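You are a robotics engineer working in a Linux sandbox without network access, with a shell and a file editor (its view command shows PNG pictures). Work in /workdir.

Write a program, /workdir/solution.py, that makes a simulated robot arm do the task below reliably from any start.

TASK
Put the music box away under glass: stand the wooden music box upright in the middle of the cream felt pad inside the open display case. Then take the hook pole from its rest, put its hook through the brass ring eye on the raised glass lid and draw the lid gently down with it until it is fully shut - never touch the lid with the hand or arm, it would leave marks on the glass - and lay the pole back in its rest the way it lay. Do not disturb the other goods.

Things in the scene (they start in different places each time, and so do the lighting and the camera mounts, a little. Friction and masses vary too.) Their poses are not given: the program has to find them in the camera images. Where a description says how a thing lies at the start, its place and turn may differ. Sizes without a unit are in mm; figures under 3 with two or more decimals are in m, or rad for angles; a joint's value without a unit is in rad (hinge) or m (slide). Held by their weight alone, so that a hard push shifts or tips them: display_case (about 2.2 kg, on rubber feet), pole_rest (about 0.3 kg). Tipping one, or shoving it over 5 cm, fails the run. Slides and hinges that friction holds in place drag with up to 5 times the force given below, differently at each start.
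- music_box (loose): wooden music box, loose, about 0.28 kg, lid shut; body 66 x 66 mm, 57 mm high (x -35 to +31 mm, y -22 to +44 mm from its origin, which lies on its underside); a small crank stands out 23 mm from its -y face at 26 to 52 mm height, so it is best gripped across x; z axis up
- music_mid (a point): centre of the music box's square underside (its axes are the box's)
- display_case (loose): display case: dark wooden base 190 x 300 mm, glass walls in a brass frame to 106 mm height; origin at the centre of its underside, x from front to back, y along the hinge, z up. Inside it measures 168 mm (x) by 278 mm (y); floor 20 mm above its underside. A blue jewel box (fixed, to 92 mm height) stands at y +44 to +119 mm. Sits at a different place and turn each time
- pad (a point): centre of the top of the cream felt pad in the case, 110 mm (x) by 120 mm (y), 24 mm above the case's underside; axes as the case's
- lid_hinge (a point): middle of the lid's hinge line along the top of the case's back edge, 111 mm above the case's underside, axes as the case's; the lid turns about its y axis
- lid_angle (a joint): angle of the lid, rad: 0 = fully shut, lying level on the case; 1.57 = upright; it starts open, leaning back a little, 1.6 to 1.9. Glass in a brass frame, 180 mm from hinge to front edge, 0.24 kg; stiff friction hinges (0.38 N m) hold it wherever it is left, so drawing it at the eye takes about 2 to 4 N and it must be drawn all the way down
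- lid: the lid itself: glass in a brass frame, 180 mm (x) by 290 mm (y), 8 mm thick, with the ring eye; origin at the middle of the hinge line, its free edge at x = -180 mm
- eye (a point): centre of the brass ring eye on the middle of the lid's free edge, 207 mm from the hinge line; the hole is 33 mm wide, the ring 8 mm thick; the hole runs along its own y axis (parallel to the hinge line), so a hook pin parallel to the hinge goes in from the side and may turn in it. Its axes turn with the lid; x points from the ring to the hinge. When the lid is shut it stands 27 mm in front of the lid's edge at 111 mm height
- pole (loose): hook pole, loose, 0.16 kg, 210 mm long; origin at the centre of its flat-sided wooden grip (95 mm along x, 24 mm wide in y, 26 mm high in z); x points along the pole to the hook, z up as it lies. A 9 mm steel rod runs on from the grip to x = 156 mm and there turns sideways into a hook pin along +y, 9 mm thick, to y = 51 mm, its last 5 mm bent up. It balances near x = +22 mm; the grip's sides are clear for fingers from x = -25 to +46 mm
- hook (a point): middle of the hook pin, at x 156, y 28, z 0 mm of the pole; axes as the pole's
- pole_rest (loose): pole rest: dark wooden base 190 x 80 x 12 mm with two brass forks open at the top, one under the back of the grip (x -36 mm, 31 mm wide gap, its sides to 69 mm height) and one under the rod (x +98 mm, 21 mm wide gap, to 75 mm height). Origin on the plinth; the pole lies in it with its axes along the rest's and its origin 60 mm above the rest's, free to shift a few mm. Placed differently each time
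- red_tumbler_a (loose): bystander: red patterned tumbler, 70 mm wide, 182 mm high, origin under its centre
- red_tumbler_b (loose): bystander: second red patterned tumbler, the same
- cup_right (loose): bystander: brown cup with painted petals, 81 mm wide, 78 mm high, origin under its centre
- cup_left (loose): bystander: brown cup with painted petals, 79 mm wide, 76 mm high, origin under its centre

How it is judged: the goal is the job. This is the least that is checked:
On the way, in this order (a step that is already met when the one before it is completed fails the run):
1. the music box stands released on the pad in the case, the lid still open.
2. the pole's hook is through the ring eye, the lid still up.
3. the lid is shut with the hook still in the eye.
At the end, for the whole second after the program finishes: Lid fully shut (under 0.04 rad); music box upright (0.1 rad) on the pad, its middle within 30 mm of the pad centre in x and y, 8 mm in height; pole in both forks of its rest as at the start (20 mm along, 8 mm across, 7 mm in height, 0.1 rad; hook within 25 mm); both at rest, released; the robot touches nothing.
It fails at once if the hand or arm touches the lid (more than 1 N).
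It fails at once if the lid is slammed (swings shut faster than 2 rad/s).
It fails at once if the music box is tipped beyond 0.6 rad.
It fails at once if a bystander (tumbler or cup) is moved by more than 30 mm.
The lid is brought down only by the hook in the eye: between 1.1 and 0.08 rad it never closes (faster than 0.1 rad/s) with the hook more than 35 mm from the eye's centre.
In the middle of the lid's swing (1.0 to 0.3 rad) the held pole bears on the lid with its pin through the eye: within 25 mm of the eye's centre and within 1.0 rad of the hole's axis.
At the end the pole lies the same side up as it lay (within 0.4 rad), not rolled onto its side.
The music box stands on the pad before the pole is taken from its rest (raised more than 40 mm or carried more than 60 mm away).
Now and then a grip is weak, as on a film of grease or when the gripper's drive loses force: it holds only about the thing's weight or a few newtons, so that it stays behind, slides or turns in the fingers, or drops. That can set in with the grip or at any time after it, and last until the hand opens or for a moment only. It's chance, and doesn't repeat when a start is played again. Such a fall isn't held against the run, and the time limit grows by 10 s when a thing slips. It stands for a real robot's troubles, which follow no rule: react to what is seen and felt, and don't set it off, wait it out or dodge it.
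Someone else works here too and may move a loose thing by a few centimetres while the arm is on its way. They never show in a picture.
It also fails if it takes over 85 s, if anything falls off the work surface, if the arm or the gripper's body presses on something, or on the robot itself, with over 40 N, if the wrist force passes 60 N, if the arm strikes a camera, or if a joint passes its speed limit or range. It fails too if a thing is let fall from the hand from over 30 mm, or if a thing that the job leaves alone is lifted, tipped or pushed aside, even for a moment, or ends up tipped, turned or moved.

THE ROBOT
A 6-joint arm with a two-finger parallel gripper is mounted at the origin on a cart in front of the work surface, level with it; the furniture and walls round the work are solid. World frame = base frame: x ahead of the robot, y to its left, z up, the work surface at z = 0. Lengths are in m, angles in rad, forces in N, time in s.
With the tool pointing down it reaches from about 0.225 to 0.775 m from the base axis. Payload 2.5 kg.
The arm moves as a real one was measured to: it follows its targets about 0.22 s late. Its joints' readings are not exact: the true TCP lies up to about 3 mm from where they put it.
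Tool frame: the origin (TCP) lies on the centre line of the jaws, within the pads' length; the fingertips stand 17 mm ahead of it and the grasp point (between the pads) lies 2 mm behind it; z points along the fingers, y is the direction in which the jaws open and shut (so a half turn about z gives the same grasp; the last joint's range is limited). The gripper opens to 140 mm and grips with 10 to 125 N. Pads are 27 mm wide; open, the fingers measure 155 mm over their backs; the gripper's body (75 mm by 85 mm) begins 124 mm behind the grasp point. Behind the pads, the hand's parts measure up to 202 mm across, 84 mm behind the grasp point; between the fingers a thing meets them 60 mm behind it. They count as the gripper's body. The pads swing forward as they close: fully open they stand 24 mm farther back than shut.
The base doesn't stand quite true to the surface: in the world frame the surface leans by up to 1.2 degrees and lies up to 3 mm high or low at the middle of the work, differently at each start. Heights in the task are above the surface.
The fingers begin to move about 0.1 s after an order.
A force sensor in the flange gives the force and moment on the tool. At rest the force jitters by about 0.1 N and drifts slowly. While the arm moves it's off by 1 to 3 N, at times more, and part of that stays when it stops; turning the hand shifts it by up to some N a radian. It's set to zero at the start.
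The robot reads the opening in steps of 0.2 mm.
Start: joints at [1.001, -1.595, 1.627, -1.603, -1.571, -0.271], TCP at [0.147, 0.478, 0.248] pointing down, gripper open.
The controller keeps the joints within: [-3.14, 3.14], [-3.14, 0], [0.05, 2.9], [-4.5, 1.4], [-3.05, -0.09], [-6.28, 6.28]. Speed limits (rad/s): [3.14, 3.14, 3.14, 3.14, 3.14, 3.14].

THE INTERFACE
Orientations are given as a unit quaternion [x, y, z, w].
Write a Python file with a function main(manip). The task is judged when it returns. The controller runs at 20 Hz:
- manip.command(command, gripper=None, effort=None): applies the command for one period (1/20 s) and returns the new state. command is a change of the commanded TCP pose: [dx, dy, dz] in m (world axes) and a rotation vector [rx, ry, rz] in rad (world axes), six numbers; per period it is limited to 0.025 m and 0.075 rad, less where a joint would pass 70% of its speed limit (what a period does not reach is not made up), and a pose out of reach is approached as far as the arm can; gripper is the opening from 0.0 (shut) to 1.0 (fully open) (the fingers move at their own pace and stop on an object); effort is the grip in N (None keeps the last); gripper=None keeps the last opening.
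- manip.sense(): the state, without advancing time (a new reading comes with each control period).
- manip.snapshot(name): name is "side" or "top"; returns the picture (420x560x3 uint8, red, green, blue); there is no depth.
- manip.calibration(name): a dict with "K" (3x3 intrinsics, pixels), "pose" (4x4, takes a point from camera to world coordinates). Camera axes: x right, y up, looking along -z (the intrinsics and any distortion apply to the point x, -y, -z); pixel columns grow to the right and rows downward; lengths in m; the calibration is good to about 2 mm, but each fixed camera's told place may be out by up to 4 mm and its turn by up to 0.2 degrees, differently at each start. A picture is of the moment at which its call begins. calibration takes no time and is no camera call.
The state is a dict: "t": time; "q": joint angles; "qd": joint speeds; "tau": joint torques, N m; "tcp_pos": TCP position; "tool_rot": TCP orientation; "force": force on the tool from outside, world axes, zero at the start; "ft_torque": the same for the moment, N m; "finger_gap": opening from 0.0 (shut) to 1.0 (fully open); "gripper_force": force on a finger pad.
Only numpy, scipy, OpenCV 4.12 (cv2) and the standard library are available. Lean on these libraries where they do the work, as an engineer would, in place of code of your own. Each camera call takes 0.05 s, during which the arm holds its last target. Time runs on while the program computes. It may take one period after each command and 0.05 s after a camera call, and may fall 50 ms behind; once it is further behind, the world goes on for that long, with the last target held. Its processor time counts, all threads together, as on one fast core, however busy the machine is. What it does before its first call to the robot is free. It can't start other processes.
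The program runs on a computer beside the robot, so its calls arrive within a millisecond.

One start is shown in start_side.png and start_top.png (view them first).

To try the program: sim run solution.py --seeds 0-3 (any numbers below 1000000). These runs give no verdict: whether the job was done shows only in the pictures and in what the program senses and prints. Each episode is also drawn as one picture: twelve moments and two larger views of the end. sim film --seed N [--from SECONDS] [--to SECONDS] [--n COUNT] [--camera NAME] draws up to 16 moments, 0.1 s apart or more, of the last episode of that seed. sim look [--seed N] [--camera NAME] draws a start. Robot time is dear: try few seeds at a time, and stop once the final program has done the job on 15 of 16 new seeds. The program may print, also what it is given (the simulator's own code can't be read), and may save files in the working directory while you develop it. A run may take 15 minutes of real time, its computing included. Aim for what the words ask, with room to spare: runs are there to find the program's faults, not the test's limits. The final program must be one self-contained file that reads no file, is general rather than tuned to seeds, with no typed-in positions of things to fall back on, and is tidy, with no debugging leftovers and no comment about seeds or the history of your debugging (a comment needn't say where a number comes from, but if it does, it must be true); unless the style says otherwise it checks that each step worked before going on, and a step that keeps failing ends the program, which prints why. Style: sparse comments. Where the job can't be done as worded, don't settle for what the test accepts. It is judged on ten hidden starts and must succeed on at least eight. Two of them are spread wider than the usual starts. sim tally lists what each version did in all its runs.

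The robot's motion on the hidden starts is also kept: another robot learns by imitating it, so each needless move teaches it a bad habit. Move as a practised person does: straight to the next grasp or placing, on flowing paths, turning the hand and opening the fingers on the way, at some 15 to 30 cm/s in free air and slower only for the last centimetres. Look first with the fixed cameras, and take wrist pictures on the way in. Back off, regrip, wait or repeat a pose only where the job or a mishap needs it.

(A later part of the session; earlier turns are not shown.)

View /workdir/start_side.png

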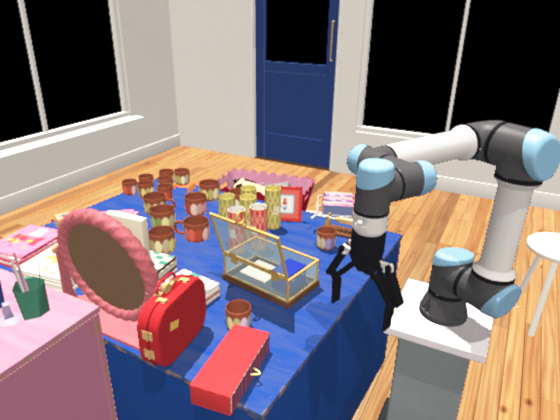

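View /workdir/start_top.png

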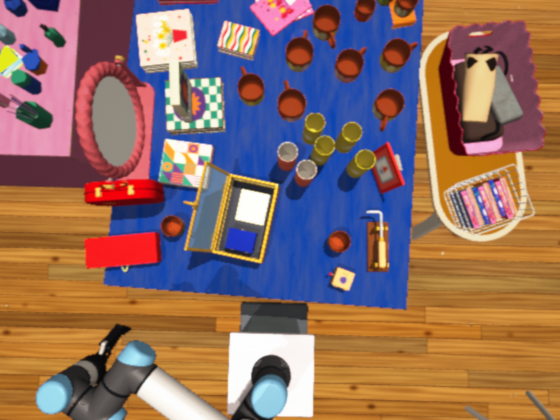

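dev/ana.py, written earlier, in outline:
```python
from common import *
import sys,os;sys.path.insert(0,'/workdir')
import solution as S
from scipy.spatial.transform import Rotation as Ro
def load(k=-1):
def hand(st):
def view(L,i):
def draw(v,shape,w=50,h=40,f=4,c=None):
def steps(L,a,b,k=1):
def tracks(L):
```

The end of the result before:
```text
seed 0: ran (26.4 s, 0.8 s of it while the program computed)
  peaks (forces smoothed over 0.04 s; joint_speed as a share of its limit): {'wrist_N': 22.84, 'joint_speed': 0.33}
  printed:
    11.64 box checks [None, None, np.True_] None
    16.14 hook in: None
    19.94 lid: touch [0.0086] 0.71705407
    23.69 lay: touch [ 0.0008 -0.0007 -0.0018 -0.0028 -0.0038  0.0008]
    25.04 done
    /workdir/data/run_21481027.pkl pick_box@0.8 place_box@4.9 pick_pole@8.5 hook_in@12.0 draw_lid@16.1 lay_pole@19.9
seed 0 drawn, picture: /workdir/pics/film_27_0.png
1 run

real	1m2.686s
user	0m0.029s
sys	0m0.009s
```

View /workdir/pics/film_27_0.png

```bash
cd /workdir/dev; cat >> ana.py <<'E'
def heldsheet(L,a=0,b=99,path='/tmp/a.png',n=24):
    ims=[]
    for t in L['held']:
        if a<=t[0]<=b:
            h=S.HeldPole.__new__(S.HeldPole);h.flip=t[6];h.x=t[4];v=view(L,t[1]);ims.append(draw(v,h.model(h.x,v),42,36,4))
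    sheet(ims[:n],6,path)
E
python3 -c "
from ana import *
L=load();tracks(L);held(L);steps(L,4,5.4);steps(L,7.3,8.6);steps(L,11.3,12.6);steps(L,15,20.3,2);steps(L,23,24.3);heldsheet(L,13.5,20)"
```

View /tmp/a.png

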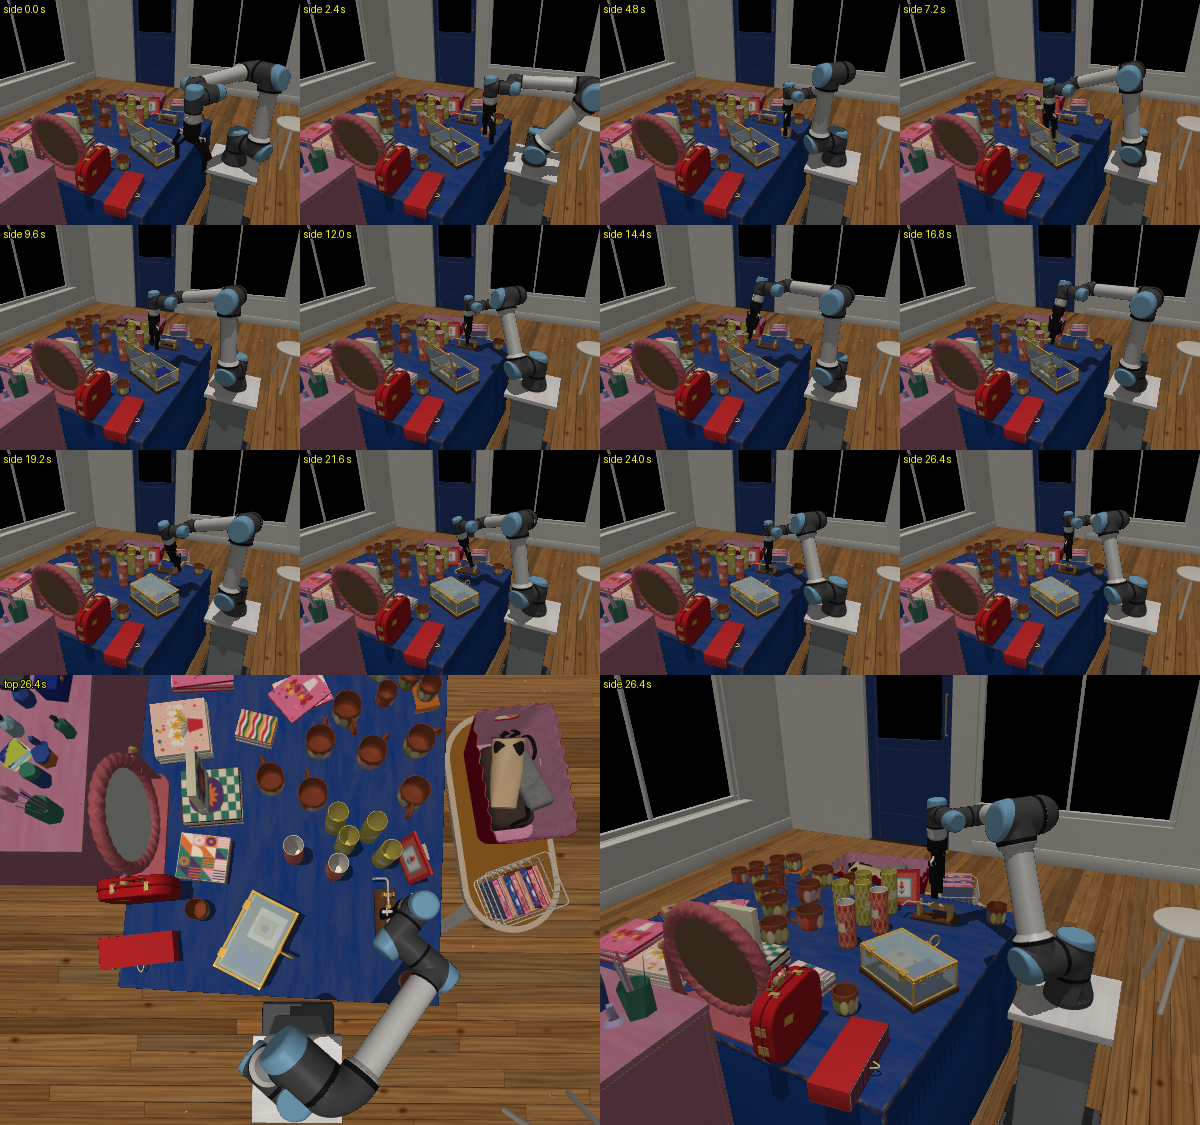

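```text
0.05 top 116 [ 373.76 -178.36   -3.78    0.08] False (0.62, 1.0)
0.05 side 116 [ 373.76 -178.36   -3.78    0.08] False (0.27, 0.19)
0.05 top 264 [ 557.24 -320.41   -5.99    0.01] False (0.62, 1.0)
0.05 side 264 [ 557.64 -320.24   -7.36    0.02] False (0.57, 1.0)
1.49 top 116 [ 373.66 -178.39   -3.75    1.65] False (0.6, 1.0)
1.74 side 116 [ 373.66 -178.39   -3.75    1.65] False (0.26, 0.33)
1.99 top 116 [ 373.67 -178.38   -3.73    1.65] False (0.62, 1.0)
2.24 side 116 [ 373.67 -178.38   -3.73    1.65] False (0.55, 0.78)
2.49 top 116 [ 373.65 -178.36   -3.7     1.65] False (0.62, 1.0)
2.74 side 116 [ 373.65 -178.36   -3.7     1.65] False (0.75, 0.39)
2.99 top 116 [ 373.64 -178.34   -3.67    1.65] False (0.62, 1.0)
3.24 side 116 [ 374.13 -178.17   -4.84    1.66] False (0.77, 0.73)
3.49 top 116 [ 374.13 -178.17   -4.84    1.66] False (0.69, 0.35)
3.74 side 116 [ 374.65 -177.49   -5.23    1.66] False (0.68, 0.89)
3.99 top 116 [ 374.65 -177.49   -5.23    1.66] False (0.44, 0.31)
4.24 side 116 [ 374.79 -177.33   -5.31    1.66] False (0.69, 0.8)
5.74 top 120 [493.12 144.62  -0.09   1.11  -0.01   0.01   1.85] False (0.6, 1.0)
6.19 side 120 [493.07 144.78  -0.17   1.11  -0.01   0.01   1.85] False (0.55, 1.0)
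6.64 top 120 [493.14 144.66  -0.17   1.11  -0.01   0.01   1.85] False (0.62, 0.79)
7.09 side 120 [493.11 144.83  -0.26   1.11  -0.01   0.01   1.85] False (0.51, 0.97)
7.54 top 120 [493.12 144.62  -0.25   1.11  -0.01   0.01   1.85] False (0.6, 0.75)
7.99 side 120 [493.16 144.77  -0.3    1.11  -0.01   0.01   1.85] False (0.51, 0.94)
9.39 top 116 [533.37 112.95  23.15   2.68] False (0.35, 0.04)
9.39 top 264 [ 557.53 -320.8    -7.26    0.01] False (0.63, 1.0)
9.64 side 116 [533.37 112.95  23.15   2.68] False (0.36, 1.0)
9.64 side 264 [ 558.16 -320.27   -7.58    0.02] False (0.5, 0.69)
9.89 top 116 [533.8  113.39  23.17   2.68] False (0.53, 1.0)
9.89 top 264 [ 557.83 -320.89   -7.49    0.02] False (0.63, 1.0)
10.14 side 264 [ 558.87 -320.38   -7.58    0.02] False (0.55, 0.93)
10.39 top 264 [ 558.87 -320.38   -7.58    0.02] False (0.71, 0.33)
10.64 side 264 [ 559.   -319.92   -7.84    0.01] False (0.48, 1.0)
10.89 top 264 [ 559.   -319.92   -7.84    0.01] False (0.64, 0.47)
11.14 side 264 [ 558.95 -319.86   -7.86    0.01] False (0.51, 0.95)
11.39 top 264 [ 558.95 -319.86   -7.86    0.01] False (0.67, 0.47)
12.44 top 120 [493.12 144.63  -0.29   1.11  -0.01   0.01   1.85] False (0.6, 1.0)
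12.69 side 120 [493.12 144.74  -0.31   1.11  -0.01   0.01   1.85] False (0.53, 1.0)
12.94 top 120 [493.08 144.62  -0.3    1.11  -0.01   0.01   1.85] False (0.6, 1.0)
13.19 side 120 [493.1  144.75  -0.31   1.11  -0.01   0.01   1.85] False (0.53, 1.0)
13.44 top 120 [493.06 144.63  -0.3    1.11  -0.01   0.01   1.85] False (0.6, 1.0)
13.69 side 120 [493.09 144.73  -0.3    1.11  -0.01   0.01   1.85] False (0.53, 1.0)
13.94 top 120 [493.   144.64  -0.29   1.11  -0.01   0.01   1.85] False (0.6, 0.99)
14.19 side 120 [493.07 144.77  -0.29   1.11  -0.01   0.01   1.85] False (0.53, 1.0)
14.44 top 120 [493.   144.75  -0.29   1.11  -0.01   0.01   1.85] False (0.64, 0.79)
14.69 side 120 [493.02 144.85  -0.3    1.11  -0.01   0.01   1.85] False (0.52, 1.0)
14.94 top 120 [492.94 144.74  -0.31   1.11  -0.01   0.01   1.85] False (0.65, 0.7)
15.19 side 120 [492.98 144.88  -0.35   1.11  -0.01   0.01   1.85] False (0.52, 1.0)
15.44 top 120 [492.99 144.67  -0.36   1.11  -0.01   0.01   1.85] False (0.61, 0.69)
15.69 side 120 [493.06 144.8   -0.38   1.11  -0.01   0.01   1.85] False (0.53, 1.0)
21.19 top 136 [ 557.12 -320.38   -7.9     0.01] False (0.78, 1.0)
21.44 side 136 [ 557.34 -320.56   -7.78    0.02] False (0.45, 1.0)
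21.69 top 136 [ 556.56 -320.12   -7.86    0.02] False (0.78, 0.68)
21.94 side 136 [ 556.56 -319.99   -8.06    0.02] False (0.51, 1.0)
22.19 top 136 [ 556.56 -319.99   -8.06    0.02] False (0.71, 0.24)
22.44 side 136 [ 556.47 -320.39   -7.85    0.02] False (0.5, 1.0)
22.69 top 136 [ 556.47 -320.39   -7.85    0.02] False (0.75, 0.43)
22.94 side 136 [ 556.47 -320.63   -7.74    0.02] False (0.5, 1.0)
23.19 top 136 [ 556.47 -320.63   -7.74    0.02] False (0.74, 0.4)
23.44 side 136 [ 556.47 -320.8    -7.67    0.02] False (0.52, 0.94)
12.44 top [  0.13  -1.32   0.03 -23.39  -3.08  -2.96] True (0.76, 0.57)
12.69 side [  0.22  -1.13   0.09 -22.94  -3.11  -4.8 ] True (0.43, 0.93)
12.94 top [  0.39  -1.22   0.14 -22.91  -3.17  -4.53] True (0.78, 0.6)
13.19 side [  0.33  -1.12   0.52 -22.47  -3.43 -11.53] True (0.43, 0.93)
13.44 top [ -0.38  -1.06   0.41 -22.04  -3.3  -11.51] True (0.75, 0.65)
13.69 side [ -0.17  -0.97   0.73 -21.77  -3.63 -11.34] True (0.41, 0.91)
13.94 top [ -0.1   -0.93   0.85 -21.68  -3.74 -11.41] True (0.6, 0.67)
14.19 side [ -0.08  -1.05   1.22 -21.52  -3.33 -12.03] True (0.42, 0.9)
14.44 top [ -0.03  -1.04   1.22 -21.56  -3.32 -12.04] True (0.64, 0.67)
14.69 side [ -0.1   -1.12   1.31 -21.61  -3.23 -12.86] True (0.52, 0.89)
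14.94 top [  0.09  -1.09   1.34 -21.48  -3.24 -13.04] True (0.67, 0.66)
15.19 side [  0.18  -1.06   1.36 -21.35  -3.24 -12.42] True (0.47, 0.89)
15.44 top [  0.01  -1.02   1.36 -21.39  -3.24 -12.33] True (0.69, 0.65)
15.69 side [  0.01  -0.99   1.3  -21.41  -3.29 -18.38] True (0.49, 0.89)
16.19 top [ -0.23  -0.84   1.35 -21.3   -3.28 -18.33] True (0.64, 0.66)
16.44 side [ -0.15  -0.79   1.29 -21.18  -3.31 -17.76] True (0.48, 0.89)
16.69 top [ -0.21  -0.67   1.34 -21.    -3.3  -17.72] True (0.63, 0.66)
16.94 side [ -0.32  -0.74   1.44 -21.15  -3.24 -14.46] True (0.5, 0.89)
17.19 top [ -0.19  -0.8    1.42 -21.15  -3.25 -14.51] True (0.51, 0.67)
17.44 side [ -0.18  -0.83   1.67 -21.21  -3.16 -11.29] True (0.42, 0.89)
17.69 top [ -0.37  -0.84   1.8  -21.41  -3.28 -11.02] True (0.52, 0.63)
17.94 side [ -0.14  -0.76   1.5  -21.06  -2.92  -8.9 ] True (0.49, 0.89)
18.19 top [ -0.32  -0.36   1.08 -20.6   -2.38  -9.88] True (0.6, 0.55)
18.44 side [ -0.14  -0.12   1.57 -21.03  -2.34  -7.09] True (0.49, 0.88)
18.69 top [ -0.44   0.56   0.91 -20.59  -1.45  -8.99] True (0.46, 0.41)
18.94 side [ -0.5    0.3    0.32 -20.04  -1.32 -14.95] True (0.46, 0.86)
19.19 top [ -0.5    0.3    0.32 -20.04  -1.32 -14.95] True (0.74, 0.23)
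19.44 side [ -0.79   0.02  -0.21 -19.36  -1.29 -18.07] True (0.45, 0.89)
21.19 top [ -0.79   0.02  -0.21 -19.36  -1.29 -18.07] True (0.76, 0.11)
21.44 side [ -0.76   0.55  -0.79 -19.24  -1.72 -13.33] True (0.48, 0.92)
21.69 top [ -0.76   0.55  -0.79 -19.24  -1.72 -13.33] True (0.8, 0.17)
21.94 side [ -0.83   0.86  -1.29 -20.16  -1.51 -11.68] True (0.53, 0.93)
22.19 top [ -1.31  -0.75  -2.11 -20.1   -0.98 -11.42] True (0.79, 0.5)
22.44 side [ -0.93  -0.58  -1.99 -19.82  -1.41 -12.87] True (0.47, 0.92)
22.69 top [ -1.5   -1.03  -2.4  -20.57  -1.04 -13.68] True (0.73, 0.57)
22.94 side [ -1.46  -0.98  -2.96 -20.75  -1.31 -16.22] True (0.57, 0.91)
23.19 top [ -1.59  -1.4   -3.02 -20.92  -1.3  -16.72] True (0.71, 0.56)
23.44 side [ -1.55  -1.36  -3.18 -20.87  -1.39 -16.87] True (0.53, 0.89)
4.09 [ 0.03  0.04 -6.81] [ 374.65 -177.91   62.21] [0.09 0.   0.  ] gap 104.0 gf 0 [ 7.4  -7.19 -0.56] [-0.23 -0.25 -0.08]
4.14 [ 0.02  0.02 -3.67] [ 374.66 -177.86   56.77] [0.09 0.   0.  ] gap 104.0 gf 0 [ 7.22 -7.83 -0.14] [-0.23 -0.26 -0.08]
4.19 [ 0.01  0.01 -2.64] [ 374.71 -177.84   51.64] [0.09 0.   0.  ] gap 104.0 gf 0 [ 7.4  -7.69 -0.13] [-0.24 -0.25 -0.09]
4.24 [ 0.01  0.01 -1.65] [ 374.7  -177.76   46.85] [0.09 0.   0.  ] gap 104.0 gf 0 [ 7.57 -7.88  0.42] [-0.26 -0.27 -0.08]
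4.34 [0.06 0.07 0.07] [ 374.63 -177.61   39.22] [0.09 0.   0.  ] gap 104.0 gf 0 [ 6.68 -7.47 -1.1 ] [-0.25 -0.23 -0.08]
4.39 [0.04 0.04 0.51] [ 374.6  -177.54   36.69] [0.09 0.   0.  ] gap 104.0 gf 0 [ 6.82 -7.15 -0.66] [-0.25 -0.23 -0.09]
4.44 [0.02 0.03 0.39] [ 374.65 -177.54   35.03] [0.09 0.   0.  ] gap 104.0 gf 0 [ 7.57 -7.43 -0.35] [-0.27 -0.26 -0.09]
4.49 [0.01 0.02 0.13] [ 374.64 -177.46   33.98] [0.09 0.   0.  ] gap 104.0 gf 0 [ 7.39 -7.06 -0.22] [-0.25 -0.26 -0.08]
4.54 [ 0.01  0.01 -0.  ] [ 374.65 -177.42   33.36] [0.09 0.   0.  ] gap 104.0 gf 0 [ 7.33 -7.24  0.24] [-0.24 -0.26 -0.08]
4.59 [ 0.    0.01 -0.  ] [ 374.69 -177.4    33.05] [0.09 0.   0.  ] gap 104.0 gf 0 [ 7.51 -7.27  0.09] [-0.25 -0.25 -0.09]
4.64 [0. 0. 0.] [ 374.72 -177.38   32.88] [0.09 0.   0.  ] gap 104.0 gf 0 [ 7.34 -7.51  0.31] [-0.26 -0.25 -0.08]
4.69 [0. 0. 0.] [ 374.75 -177.37   32.79] [0.09 0.   0.  ] gap 104.0 gf 0 [ 7.02 -7.35  0.32] [-0.25 -0.24 -0.08]
4.74 [0. 0. 0.] [ 374.76 -177.37   32.73] [0.09 0.   0.  ] gap 94.1 gf 0 [ 7.06 -7.37  0.1 ] [-0.25 -0.26 -0.08]
4.79 [0. 0. 0.] [ 374.77 -177.35   32.7 ] [0.09 0.   0.  ] gap 81.7 gf 0 [ 7.11 -7.48  0.04] [-0.26 -0.25 -0.08]
4.84 [0. 0. 0.] [ 374.82 -177.67   32.8 ] [ 0.09 -0.   -0.  ] gap 69.3 gf 0 [  7.86 -12.89   3.71] [-1.22 -0.37 -0.08]
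4.89 [0. 0. 0.] [ 375.18 -177.8    33.19] [ 0.09 -0.   -0.  ] gap 64.6 gf 61 [ 5.73 -7.21  8.03] [ 0.25  0.28 -0.05]
4.94 [0. 0. 0.] [ 375.16 -177.78   33.18] [ 0.09 -0.   -0.  ] gap 64.6 gf 61 [ 6.31 -7.53 10.07] [ 0.    0.16 -0.05]
4.99 [ 0.   -0.    0.88] [ 375.15 -177.77   33.17] [ 0.09 -0.   -0.  ] gap 64.6 gf 61 [ 6.37 -7.77  9.91] [-0.02  0.15 -0.06]
5.04 [-0.    0.    2.02] [ 375.14 -177.76   33.2 ] [ 0.09 -0.   -0.  ] gap 64.6 gf 60 [ 7.35 -8.74  5.64] [-0.44 -0.28 -0.08]
5.09 [0.   0.   3.72] [ 374.98 -177.59   33.29] [ 0.09 -0.   -0.  ] gap 64.5 gf 61 [ 7.45 -7.61 -2.51] [-0.35 -0.33 -0.08]
5.14 [0.05 0.09 5.54] [ 374.6  -177.18   33.68] [0.09 0.   0.  ] gap 64.5 gf 61 [ 6.57 -7.36 -5.18] [-0.21 -0.2  -0.08]
5.19 [0.28 0.51 7.28] [ 374.49 -177.06   35.14] [0.09 0.   0.  ] gap 64.5 gf 61 [ 6.74 -8.08 -4.37] [-0.25 -0.22 -0.09]
5.24 [0.81 1.48 8.84] [ 374.5 -177.    37.8] [0.09 0.   0.  ] gap 64.5 gf 61 [ 7.42 -7.57 -4.99] [-0.26 -0.23 -0.09]
5.29 [ 1.58  2.89 10.11] [ 374.63 -176.81   41.78] [0.09 0.   0.  ] gap 64.5 gf 61 [ 7.45 -7.58 -5.24] [-0.28 -0.22 -0.09]
5.34 [ 2.42  4.44 11.07] [ 375.01 -176.29   47.16] [0.1 0.  0. ] gap 64.5 gf 61 [ 6.81 -7.4  -4.8 ] [-0.3  -0.18 -0.09]
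5.39 [ 3.15  5.78 11.8 ] [ 375.79 -175.17   53.92] [0.1 0.  0. ] gap 64.5 gf 61 [ 6.8  -7.36 -5.55] [-0.35 -0.19 -0.09]
7.34 [-0.    0.02 -4.03] [533.57 112.88 104.27] [1.11 0.   0.  ] gap 64.5 gf 61 [ 2.02 -0.7  -3.85] [-0.   -0.05 -0.01]
7.39 [-0.    0.01 -3.33] [533.49 112.98  97.18] [1.11 0.   0.  ] gap 64.5 gf 61 [ 1.2   0.04 -3.18] [-0.01 -0.05 -0.01]
7.44 [-0.    0.01 -2.83] [533.41 113.04  90.95] [1.11 0.   0.  ] gap 64.5 gf 61 [ 1.05  0.14 -4.53] [-0.02 -0.05 -0.01]
7.49 [-0.   0.  -2.4] [533.34 113.08  85.59] [1.11 0.   0.  ] gap 64.5 gf 61 [ 1.24  0.4  -3.24] [ 0.01 -0.05 -0.01]
7.54 [-0.    0.   -2.55] [533.28 113.12  81.01] [1.11 0.   0.  ] gap 64.5 gf 61 [ 1.55  0.63 -4.14] [ 0.   -0.04 -0.01]
7.64 [-0.   -0.09 -1.52] [533.2  113.15  73.8 ] [1.11 0.   0.  ] gap 64.5 gf 61 [ 1.46 -0.07 -4.26] [-0.   -0.05 -0.01]
7.69 [-0.   -0.06 -0.69] [533.14 113.16  71.17] [1.11 0.   0.  ] gap 64.5 gf 61 [ 1.42  0.22 -3.68] [ 0.   -0.05 -0.  ]
7.74 [-0.   -0.03 -0.74] [533.16 113.14  69.1 ] [1.11 0.   0.  ] gap 64.5 gf 61 [ 1.36  0.27 -3.82] [ 0.01 -0.06 -0.01]
7.79 [-0.   -0.02 -0.88] [533.16 113.1   67.42] [1.11 0.   0.  ] gap 64.5 gf 61 [ 1.56  0.35 -3.89] [ 0.01 -0.05 -0.02]
7.84 [-0.   -0.01 -0.97] [533.13 113.05  66.02] [1.11 0.   0.  ] gap 64.5 gf 61 [ 1.61 -0.16 -3.33] [-0.   -0.05 -0.01]
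7.89 [-0.   -0.01 -1.  ] [533.13 113.04  64.82] [1.11 0.   0.  ] gap 64.5 gf 61 [ 1.74 -0.04 -3.25] [-0.01 -0.05 -0.  ]
7.94 [-0. -0. -1.] [533.13 113.03  63.72] [1.11 0.   0.  ] gap 64.5 gf 61 [ 1.35 -0.08 -3.49] [-0.01 -0.06 -0.01]
7.99 [-0.  -0.  -1.5] [533.13 113.01  62.67] [1.11 0.   0.  ] gap 64.5 gf 61 [ 1.02 -0.65 -3.49] [-0.01 -0.05  0.  ]
8.09 [ 0.03  0.08 -1.53] [533.34 112.94  60.85] [1.11 0.   0.  ] gap 64.5 gf 63 [-2.72 -0.32 11.98] [-0.    0.89  0.03]
8.14 [-0.08 -0.08  4.27] [533.85 112.94  60.59] [ 1.11 -0.   -0.  ] gap 64.6 gf 63 [-5.25 -1.18 20.51] [-0.02  1.47  0.05]
8.19 [0. 0. 0.] [534.17 112.94  60.5 ] [ 1.11 -0.   -0.  ] gap 64.6 gf 64 [-5.59 -1.15 22.68] [0.05 1.68 0.08]
8.24 [0. 0. 0.] [534.16 112.97  60.63] [ 1.11 -0.   -0.  ] gap 64.6 gf 63 [-2.41 -0.71 14.85] [0.13 0.65 0.05]
8.29 [0. 0. 0.] [534.12 112.99  60.76] [ 1.11 -0.   -0.  ] gap 64.5 gf 62 [ 0.79 -0.16  8.28] [ 0.2  -0.29  0.02]
8.34 [0. 0. 0.] [534.1  113.01  60.84] [ 1.11 -0.   -0.  ] gap 64.5 gf 62 [3.06 0.17 4.48] [ 0.26 -1.03 -0.02]
8.39 [0. 0. 0.] [533.51 112.96  60.54] [ 1.11 -0.   -0.  ] gap 74.6 gf 0 [ 0.92 -0.33  0.21] [ 0.01 -0.02 -0.01]
8.44 [0. 0. 0.] [533.37 112.95  60.53] [ 1.11  0.   -0.  ] gap 81.7 gf 0 [ 0.83 -0.12  0.11] [-0.   -0.04 -0.01]
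8.49 [0. 0. 0.] [533.37 112.95  60.63] [1.11 0.   0.  ] gap 82.0 gf 0 [ 1.36 -0.29 -0.01] [-0.01 -0.05  0.  ]
8.54 [0.   0.   1.26] [533.37 112.95  60.7 ] [1.11 0.   0.  ] gap 82.0 gf 0 [ 1.36 -0.12  0.13] [-0.01 -0.04 -0.01]
8.59 [0.   0.   2.88] [533.3  112.94  60.8 ] [1.11 0.   0.  ] gap 82.0 gf 0 [ 1.2  -0.17 -0.26] [-0.01 -0.03 -0.  ]
11.34 [-0.01  0.   -1.02] [ 583.07 -319.67   67.8 ] [0.01 0.   0.  ] gap 70.1 gf 0 [ 6.96 -7.44 -0.6 ] [-0.26 -0.24 -0.09]
11.39 [-0.    0.    0.16] [ 583.02 -319.65   63.8 ] [0.01 0.   0.  ] gap 70.1 gf 0 [ 7.46 -7.97 -0.26] [-0.27 -0.26 -0.09]
11.49 [-0.    0.    0.78] [ 582.97 -319.64   58.4 ] [0.01 0.   0.  ] gap 70.1 gf 0 [ 7.2  -7.77 -0.92] [-0.28 -0.26 -0.09]
11.54 [-0.    0.    0.24] [ 582.92 -319.59   56.86] [0.01 0.   0.  ] gap 70.1 gf 0 [ 7.62 -7.95 -0.5 ] [-0.27 -0.27 -0.09]
11.59 [-0.  0. -0.] [ 582.91 -319.6    55.99] [0.01 0.   0.  ] gap 70.1 gf 0 [ 7.49 -7.57  0.23] [-0.26 -0.26 -0.08]
11.64 [-0.  0. -0.] [ 582.92 -319.6    55.54] [0.01 0.   0.  ] gap 70.1 gf 0 [ 7.12 -7.97  0.56] [-0.26 -0.26 -0.08]
11.69 [0. 0. 0.] [ 582.94 -319.61   55.31] [0.01 0.   0.  ] gap 70.1 gf 0 [ 7.25 -7.92  0.41] [-0.28 -0.26 -0.08]
11.74 [0. 0. 0.] [ 582.94 -319.62   55.17] [0.01 0.   0.  ] gap 70.1 gf 0 [ 7.62 -8.03  0.15] [-0.27 -0.26 -0.1 ]
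11.79 [0. 0. 0.] [ 582.95 -319.63   55.1 ] [0.01 0.   0.  ] gap 60.1 gf 0 [ 7.87 -7.89 -0.38] [-0.27 -0.27 -0.09]
11.84 [0. 0. 0.] [ 582.94 -319.63   55.04] [0.01 0.   0.  ] gap 47.6 gf 0 [ 7.53 -8.1   0.04] [-0.27 -0.27 -0.09]
11.89 [0. 0. 0.] [ 582.94 -319.63   55.01] [0.01 0.   0.  ] gap 35.2 gf 0 [ 8.11 -8.11 -0.07] [-0.26 -0.26 -0.09]
11.94 [0. 0. 0.] [ 582.94 -319.61   54.98] [0.01 0.   0.  ] gap 23.1 gf 28 [  5.15 -10.69  10.73] [-0.75  0.38  0.2 ]
11.99 [0. 0. 0.] [ 583.14 -319.9    55.47] [ 0.01 -0.   -0.  ] gap 20.3 gf 122 [ 7.48 -8.34  3.96] [-0.38 -0.09 -0.11]
12.04 [0. 0. 0.] [ 583.13 -319.9    55.45] [ 0.01 -0.   -0.  ] gap 20.3 gf 122 [ 7.28 -8.44  4.32] [-0.39 -0.08 -0.09]
12.09 [0.   0.   0.63] [ 583.13 -319.9    55.45] [ 0.01 -0.   -0.  ] gap 20.3 gf 122 [ 7.54 -8.35  4.39] [-0.38 -0.09 -0.09]
12.14 [ 0.   -0.    1.44] [ 583.13 -319.89   55.47] [ 0.01 -0.   -0.  ] gap 20.3 gf 122 [ 7.69 -8.68  2.99] [-0.47 -0.21 -0.09]
12.19 [-0.    0.    2.65] [ 583.06 -319.81   55.55] [ 0.01 -0.   -0.  ] gap 20.3 gf 122 [ 8.   -8.5  -0.16] [-0.41 -0.33 -0.08]
12.24 [ 0.  -0.   3.9] [ 582.89 -319.6    55.78] [0.01 0.   0.  ] gap 20.3 gf 122 [ 7.48 -7.69 -2.39] [-0.26 -0.25 -0.1 ]
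12.29 [0.  0.  4.9] [ 582.78 -319.5    56.72] [0.01 0.   0.  ] gap 20.3 gf 122 [ 7.15 -7.61 -2.46] [-0.25 -0.25 -0.1 ]
12.34 [-0.    0.    5.46] [ 582.76 -319.48   58.55] [0.01 0.   0.  ] gap 20.3 gf 122 [ 7.33 -7.54 -2.16] [-0.26 -0.25 -0.08]
12.39 [-0.02  0.23  5.6 ] [ 582.77 -319.48   61.28] [0.01 0.   0.  ] gap 20.3 gf 122 [ 6.91 -7.8  -2.88] [-0.29 -0.25 -0.09]
12.44 [-0.24  2.99  8.49] [ 582.8  -319.48   64.82] [0.01 0.   0.  ] gap 20.3 gf 122 [ 7.19 -7.24 -2.44] [-0.29 -0.27 -0.09]
12.54 [-0.63  8.02  9.14] [ 582.85 -318.73   74.08] [ 0.01 -0.    0.  ] gap 20.3 gf 122 [ 7.52 -7.7  -1.47] [-0.3  -0.27 -0.09]
12.59 [-0.73  9.27  6.84] [ 582.79 -317.65   78.85] [ 0.02 -0.    0.  ] gap 20.3 gf 122 [ 7.38 -8.26 -2.55] [-0.42 -0.28 -0.1 ]
15.09 [-2.77  1.38 -0.02] [569.52 124.24 265.42] [ 1.1  -0.33  0.01] gap 20.3 gf 122 [ 1.24 -0.28  1.8 ] [-0.67  0.25 -0.03]
15.19 [-4.03  2.05  0.02] [564.77 127.24 265.33] [ 1.1  -0.33  0.01] gap 20.3 gf 122 [ 2.13 -0.29  1.89] [-0.67  0.27 -0.03]
15.34 [-2.76  1.21  0.03] [556.8  131.5  265.34] [ 1.1  -0.33  0.01] gap 20.3 gf 122 [ 1.27 -0.7   0.66] [-0.68  0.27 -0.03]
15.44 [-4.05  1.97  0.04] [551.44 134.09 265.36] [ 1.1  -0.33  0.01] gap 20.3 gf 122 [ 1.5  -0.69  1.37] [-0.68  0.29 -0.02]
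15.59 [-2.56  1.45 -0.03] [543.24 137.97 265.44] [ 1.1  -0.33  0.01] gap 20.3 gf 122 [ 2.   -1.12  1.38] [-0.71  0.26 -0.04]
15.69 [-3.1   1.61  0.01] [538.02 140.65 265.43] [ 1.1  -0.33  0.01] gap 20.3 gf 122 [ 2.09 -0.56  1.05] [-0.68  0.27 -0.04]
15.84 [-0.5   0.07  0.08] [530.65 144.56 265.43] [ 1.1  -0.33  0.01] gap 20.3 gf 122 [ 1.07 -0.34  1.23] [-0.67  0.33 -0.  ]
15.94 [ 0.24 -0.19  0.02] [527.22 146.18 265.55] [ 1.1  -0.33  0.01] gap 20.3 gf 122 [1.4  0.27 1.04] [-0.64  0.32 -0.  ]
16.04 [ 0.11 -0.08  0.01] [525.35 146.93 265.61] [ 1.1  -0.33  0.01] gap 20.3 gf 122 [ 1.56 -0.75  1.38] [-0.66  0.31 -0.01]
16.14 [-0.   -0.01  0.  ] [524.7  147.11 265.66] [ 1.1  -0.32  0.01] gap 20.3 gf 122 [ 1.53 -0.27  1.25] [-0.66  0.29 -0.02]
16.29 [-0.87 -1.79  0.4 ] [524.34 146.88 265.71] [ 1.1  -0.32  0.01] gap 20.3 gf 122 [ 1.36 -0.43  1.31] [-0.66  0.29 -0.01]
16.39 [-1.26 -2.61  0.58] [523.84 146.1  265.89] [ 1.1  -0.32  0.01] gap 20.3 gf 122 [ 1.14 -0.36  1.32] [-0.63  0.28 -0.02]
16.54 [-2.12 -4.38  0.97] [521.62 141.5  266.9 ] [ 1.1  -0.32  0.01] gap 20.3 gf 122 [ 1.44 -0.06  1.14] [-0.66  0.27 -0.03]
16.64 [-1.42 -2.91  0.56] [519.51 137.07 267.9 ] [ 1.1  -0.32  0.01] gap 20.3 gf 122 [1.09 0.59 1.19] [-0.63  0.28 -0.01]
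16.79 [-2.76 -5.66  0.57] [515.61 129.16 269.84] [ 1.1  -0.32  0.01] gap 20.3 gf 122 [3.57 4.49 0.79] [ 0.7  -0.31 -0.11]
16.89 [-2.14 -4.31  0.34] [512.66 123.12 270.83] [ 1.1  -0.32  0.01] gap 20.3 gf 122 [4.63 4.57 1.89] [ 0.8  -0.36 -0.12]
17.04 [-3.75 -7.57  0.83] [506.97 111.44 272.14] [ 1.1  -0.32  0.01] gap 20.3 gf 122 [2.99 4.42 3.18] [ 0.85 -0.26 -0.05]
17.14 [-2.9  -5.83  0.77] [502.84 103.   273.01] [ 1.1  -0.32  0.01] gap 20.3 gf 122 [3.74 5.74 2.42] [ 0.89 -0.34 -0.09]
17.29 [-4.44 -8.77  1.25] [495.15  87.23 274.84] [ 1.1  -0.3   0.01] gap 20.3 gf 122 [2.94 4.18 2.28] [ 0.88 -0.35 -0.08]
17.39 [-2.9  -5.77  0.62] [489.85  76.51 276.21] [ 1.1  -0.29  0.01] gap 20.3 gf 122 [4.01 4.18 2.04] [ 0.95 -0.47 -0.15]
17.54 [-4.36 -8.66  0.04] [481.09  58.96 278.3 ] [ 1.1  -0.25  0.01] gap 20.3 gf 122 [3.54 4.73 1.63] [ 0.98 -0.48 -0.16]
17.64 [-2.91 -5.78 -0.42] [475.52  47.91 279.15] [ 1.1  -0.22  0.01] gap 20.3 gf 122 [4.49 4.59 1.56] [ 1.08 -0.6  -0.18]
17.79 [-4.22 -8.54 -1.41] [466.6   30.17 279.07] [ 1.11 -0.17  0.01] gap 20.3 gf 122 [3.37 3.43 2.51] [ 1.14 -0.59 -0.16]
17.89 [-2.81 -5.63 -1.47] [461.03  19.1  278.22] [ 1.11 -0.14  0.01] gap 20.3 gf 122 [4.26 5.08 1.96] [ 1.26 -0.67 -0.16]
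18.04 [-4.28 -8.34 -3.27] [452.29   1.62 275.11] [ 1.11 -0.09  0.01] gap 20.3 gf 122 [3.37 3.36 2.39] [ 1.27 -0.66 -0.15]
18.14 [-2.7  -5.28 -2.81] [446.86  -9.2  272.15] [ 1.11 -0.06  0.01] gap 20.3 gf 122 [2.31 2.99 2.51] [ 1.36 -0.71 -0.14]
18.29 [-3.72 -7.59 -5.41] [438.32 -26.03 265.28] [ 1.11 -0.01  0.01] gap 20.3 gf 122 [3.79 1.92 2.36] [ 1.22 -0.72 -0.15]
18.39 [-2.23 -4.46 -4.31] [433.22 -36.15 259.79] [1.11 0.03 0.01] gap 20.3 gf 123 [2.75 2.33 3.15] [ 1.31 -0.61 -0.08]
18.54 [-2.75 -5.33 -7.88] [425.69 -51.19 248.49] [1.11 0.09 0.01] gap 20.3 gf 123 [1.89 1.39 2.26] [ 1.1 -0.6 -0.1]
18.64 [-1.43 -2.73 -5.8 ] [421.53 -59.54 240.07] [1.11 0.13 0.01] gap 20.3 gf 123 [1.3  1.28 2.29] [ 1.06 -0.47 -0.04]
18.79 [-1.3  -2.89 -9.39] [416.03 -70.34 224.16] [1.11 0.2  0.01] gap 20.3 gf 123 [ 2.36 -0.43  1.49] [ 0.74 -0.66 -0.07]
18.89 [-0.36 -0.76 -6.25] [413.4  -75.56 213.2 ] [1.11 0.24 0.01] gap 20.3 gf 123 [ 1.8  -0.62  1.72] [ 0.8  -0.36 -0.  ]
19.04 [ 0.06  0.26 -6.77] [410.77 -80.86 194.64] [1.11 0.31 0.01] gap 20.3 gf 123 [ 0.93 -1.95 -0.53] [ 0.64 -0.44  0.02]
19.14 [ 0.21  0.49 -3.09] [409.96 -82.37 183.96] [1.11 0.35 0.01] gap 20.3 gf 123 [ 0.03 -2.31 -0.34] [ 0.57 -0.29  0.03]
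19.29 [ 0.21  0.47 -2.89] [409.76 -82.47 170.8 ] [1.11 0.4  0.01] gap 20.3 gf 123 [ 0.04 -2.   -2.  ] [ 0.63 -0.39  0.03]
19.39 [ 0.05  0.12 -0.92] [409.99 -81.97 164.85] [1.11 0.42 0.01] gap 20.3 gf 123 [ 0.63 -1.7  -1.64] [ 0.7  -0.39  0.04]
19.54 [ 0.08  0.05 -0.92] [410.26 -81.25 158.87] [1.11 0.44 0.01] gap 20.3 gf 123 [ 1.12 -1.56 -1.29] [ 0.8  -0.46  0.03]
19.64 [ 0.06  0.09 -0.87] [410.38 -81.   156.55] [1.11 0.44 0.01] gap 20.3 gf 123 [ 0.5  -0.84 -1.12] [ 0.84 -0.38  0.02]
19.74 [-0.18 -0.63  4.62] [410.59 -81.24 155.07] [1.11 0.45 0.01] gap 20.3 gf 123 [-2.64 -6.12  8.02] [-0.77  0.89  0.16]
19.84 [0. 0. 0.] [410.67 -81.43 154.81] [1.11 0.45 0.01] gap 20.3 gf 124 [-2.56 -5.47  8.24] [-0.57  0.99  0.14]
20.04 [-0.05 -0.1   0.57] [410.61 -81.21 155.73] [1.11 0.44 0.01] gap 20.3 gf 123 [-0.88 -2.4   2.15] [0.46 0.15 0.05]
20.14 [-0.13 -0.28  1.53] [410.54 -81.19 156.14] [1.11 0.44 0.01] gap 20.3 gf 123 [ 0.01 -1.45 -0.48] [ 0.88 -0.22  0.01]
20.24 [-0.11 -0.41  2.11] [410.35 -81.3  157.23] [1.11 0.45 0.01] gap 20.3 gf 122 [ 0.55 -1.4  -5.19] [ 0.92 -0.57  0.02]
23.04 [ 0.12 -0.09 -2.23] [ 577.92 -318.99   68.13] [0.02 0.01 0.  ] gap 20.3 gf 122 [ 7.21 -8.34 -1.71] [-0.28 -0.28 -0.08]
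23.09 [ 0.07 -0.05 -1.03] [ 578.02 -318.93   65.93] [0.02 0.01 0.  ] gap 20.3 gf 122 [ 7.34 -8.16 -1.51] [-0.27 -0.29 -0.08]
23.14 [ 0.04 -0.03 -0.85] [ 578.13 -318.93   63.96] [0.02 0.01 0.  ] gap 20.3 gf 122 [ 7.53 -7.55 -1.99] [-0.28 -0.3  -0.09]
23.19 [ 0.03 -0.02 -1.2 ] [ 578.23 -318.93   62.23] [0.02 0.01 0.  ] gap 20.3 gf 122 [ 6.46 -7.43 -2.01] [-0.25 -0.27 -0.07]
23.29 [ 0.13  0.16 -1.27] [ 578.37 -318.97   59.41] [0.02 0.02 0.  ] gap 20.3 gf 122 [ 7.33 -7.28 -1.72] [-0.25 -0.29 -0.08]
23.34 [ 0.08  0.09 -0.94] [ 578.44 -318.98   58.33] [0.02 0.02 0.  ] gap 20.3 gf 122 [ 7.66 -7.6  -1.74] [-0.27 -0.29 -0.09]
23.39 [ 0.05  0.06 -0.98] [ 578.51 -318.96   57.34] [0.02 0.02 0.  ] gap 20.3 gf 122 [ 7.14 -7.66 -1.78] [-0.26 -0.29 -0.09]
23.44 [ 0.03  0.03 -1.48] [ 578.6  -318.94   56.37] [0.02 0.02 0.  ] gap 20.3 gf 122 [ 6.42 -7.17  1.18] [-0.2  -0.3  -0.08]
23.54 [-0.01 -0.07 -1.32] [ 579.17 -319.22   55.19] [ 0.02  0.01 -0.  ] gap 20.3 gf 124 [ 3.55 -5.93 16.02] [ 0.29  0.23 -0.03]
23.59 [ 0.26 -0.37  4.69] [ 579.5  -319.46   55.06] [ 0.02  0.01 -0.  ] gap 20.3 gf 125 [ 2.82 -5.78 23.27] [ 0.56  0.76 -0.03]
23.64 [0. 0. 0.] [ 579.71 -319.64   55.07] [ 0.02  0.01 -0.  ] gap 20.3 gf 125 [ 2.24 -6.12 22.24] [ 0.5   0.75 -0.03]
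23.69 [0. 0. 0.] [ 579.73 -319.66   55.21] [ 0.02  0.01 -0.  ] gap 20.3 gf 124 [ 4.03 -7.58 14.96] [ 0.04  0.07 -0.04]
23.74 [0. 0. 0.] [ 579.7  -319.66   55.31] [ 0.02  0.01 -0.  ] gap 20.3 gf 124 [ 6.09 -8.42  9.47] [-0.32 -0.49 -0.05]
23.79 [0. 0. 0.] [ 579.66 -319.62   55.37] [ 0.02  0.01 -0.  ] gap 20.3 gf 123 [ 6.7  -8.64  6.75] [-0.43 -0.75 -0.12]
23.84 [0. 0. 0.] [ 579.42 -319.43   55.2 ] [ 0.02  0.01 -0.  ] gap 30.2 gf 0 [ 7.48 -7.96 -0.43] [-0.25 -0.27 -0.09]
23.89 [0. 0. 0.] [ 579.16 -319.23   54.92] [ 0.02  0.01 -0.  ] gap 42.6 gf 0 [ 7.32 -8.09 -0.7 ] [-0.28 -0.27 -0.08]
23.94 [0. 0. 0.] [ 579.15 -319.2    54.94] [ 0.02  0.01 -0.  ] gap 49.8 gf 0 [ 7.66 -7.9  -0.2 ] [-0.28 -0.28 -0.08]
23.99 [0. 0. 0.] [ 579.15 -319.2    55.01] [ 0.02  0.01 -0.  ] gap 50.1 gf 0 [ 7.28 -8.06 -0.52] [-0.28 -0.29 -0.09]
24.04 [ 0.   -0.    0.88] [ 579.16 -319.2    55.07] [ 0.02  0.01 -0.  ] gap 50.1 gf 0 [ 7.29 -8.02 -0.72] [-0.28 -0.29 -0.09]
24.09 [-0.    0.    2.02] [ 579.15 -319.2    55.16] [ 0.02  0.01 -0.  ] gap 50.1 gf 0 [ 7.5  -8.09 -0.77] [-0.28 -0.29 -0.09]
24.14 [0.   0.   3.72] [ 579.11 -319.17   55.44] [ 0.02  0.02 -0.  ] gap 50.1 gf 0 [ 7.49 -8.02 -0.76] [-0.28 -0.3  -0.08]
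24.19 [0.   0.   5.47] [ 579.09 -319.16   56.22] [ 0.02  0.02 -0.  ] gap 50.1 gf 0 [ 7.43 -8.18 -0.87] [-0.29 -0.28 -0.09]
24.24 [-0.    0.    6.87] [ 579.07 -319.14   57.8 ] [ 0.02  0.02 -0.  ] gap 50.1 gf 0 [ 8.31 -8.1  -0.98] [-0.27 -0.3  -0.1 ]
24.29 [0.   0.   7.65] [ 579.05 -319.12   60.45] [ 0.02  0.02 -0.  ] gap 50.1 gf 0 [ 7.53 -8.3  -1.39] [-0.28 -0.29 -0.08]
```

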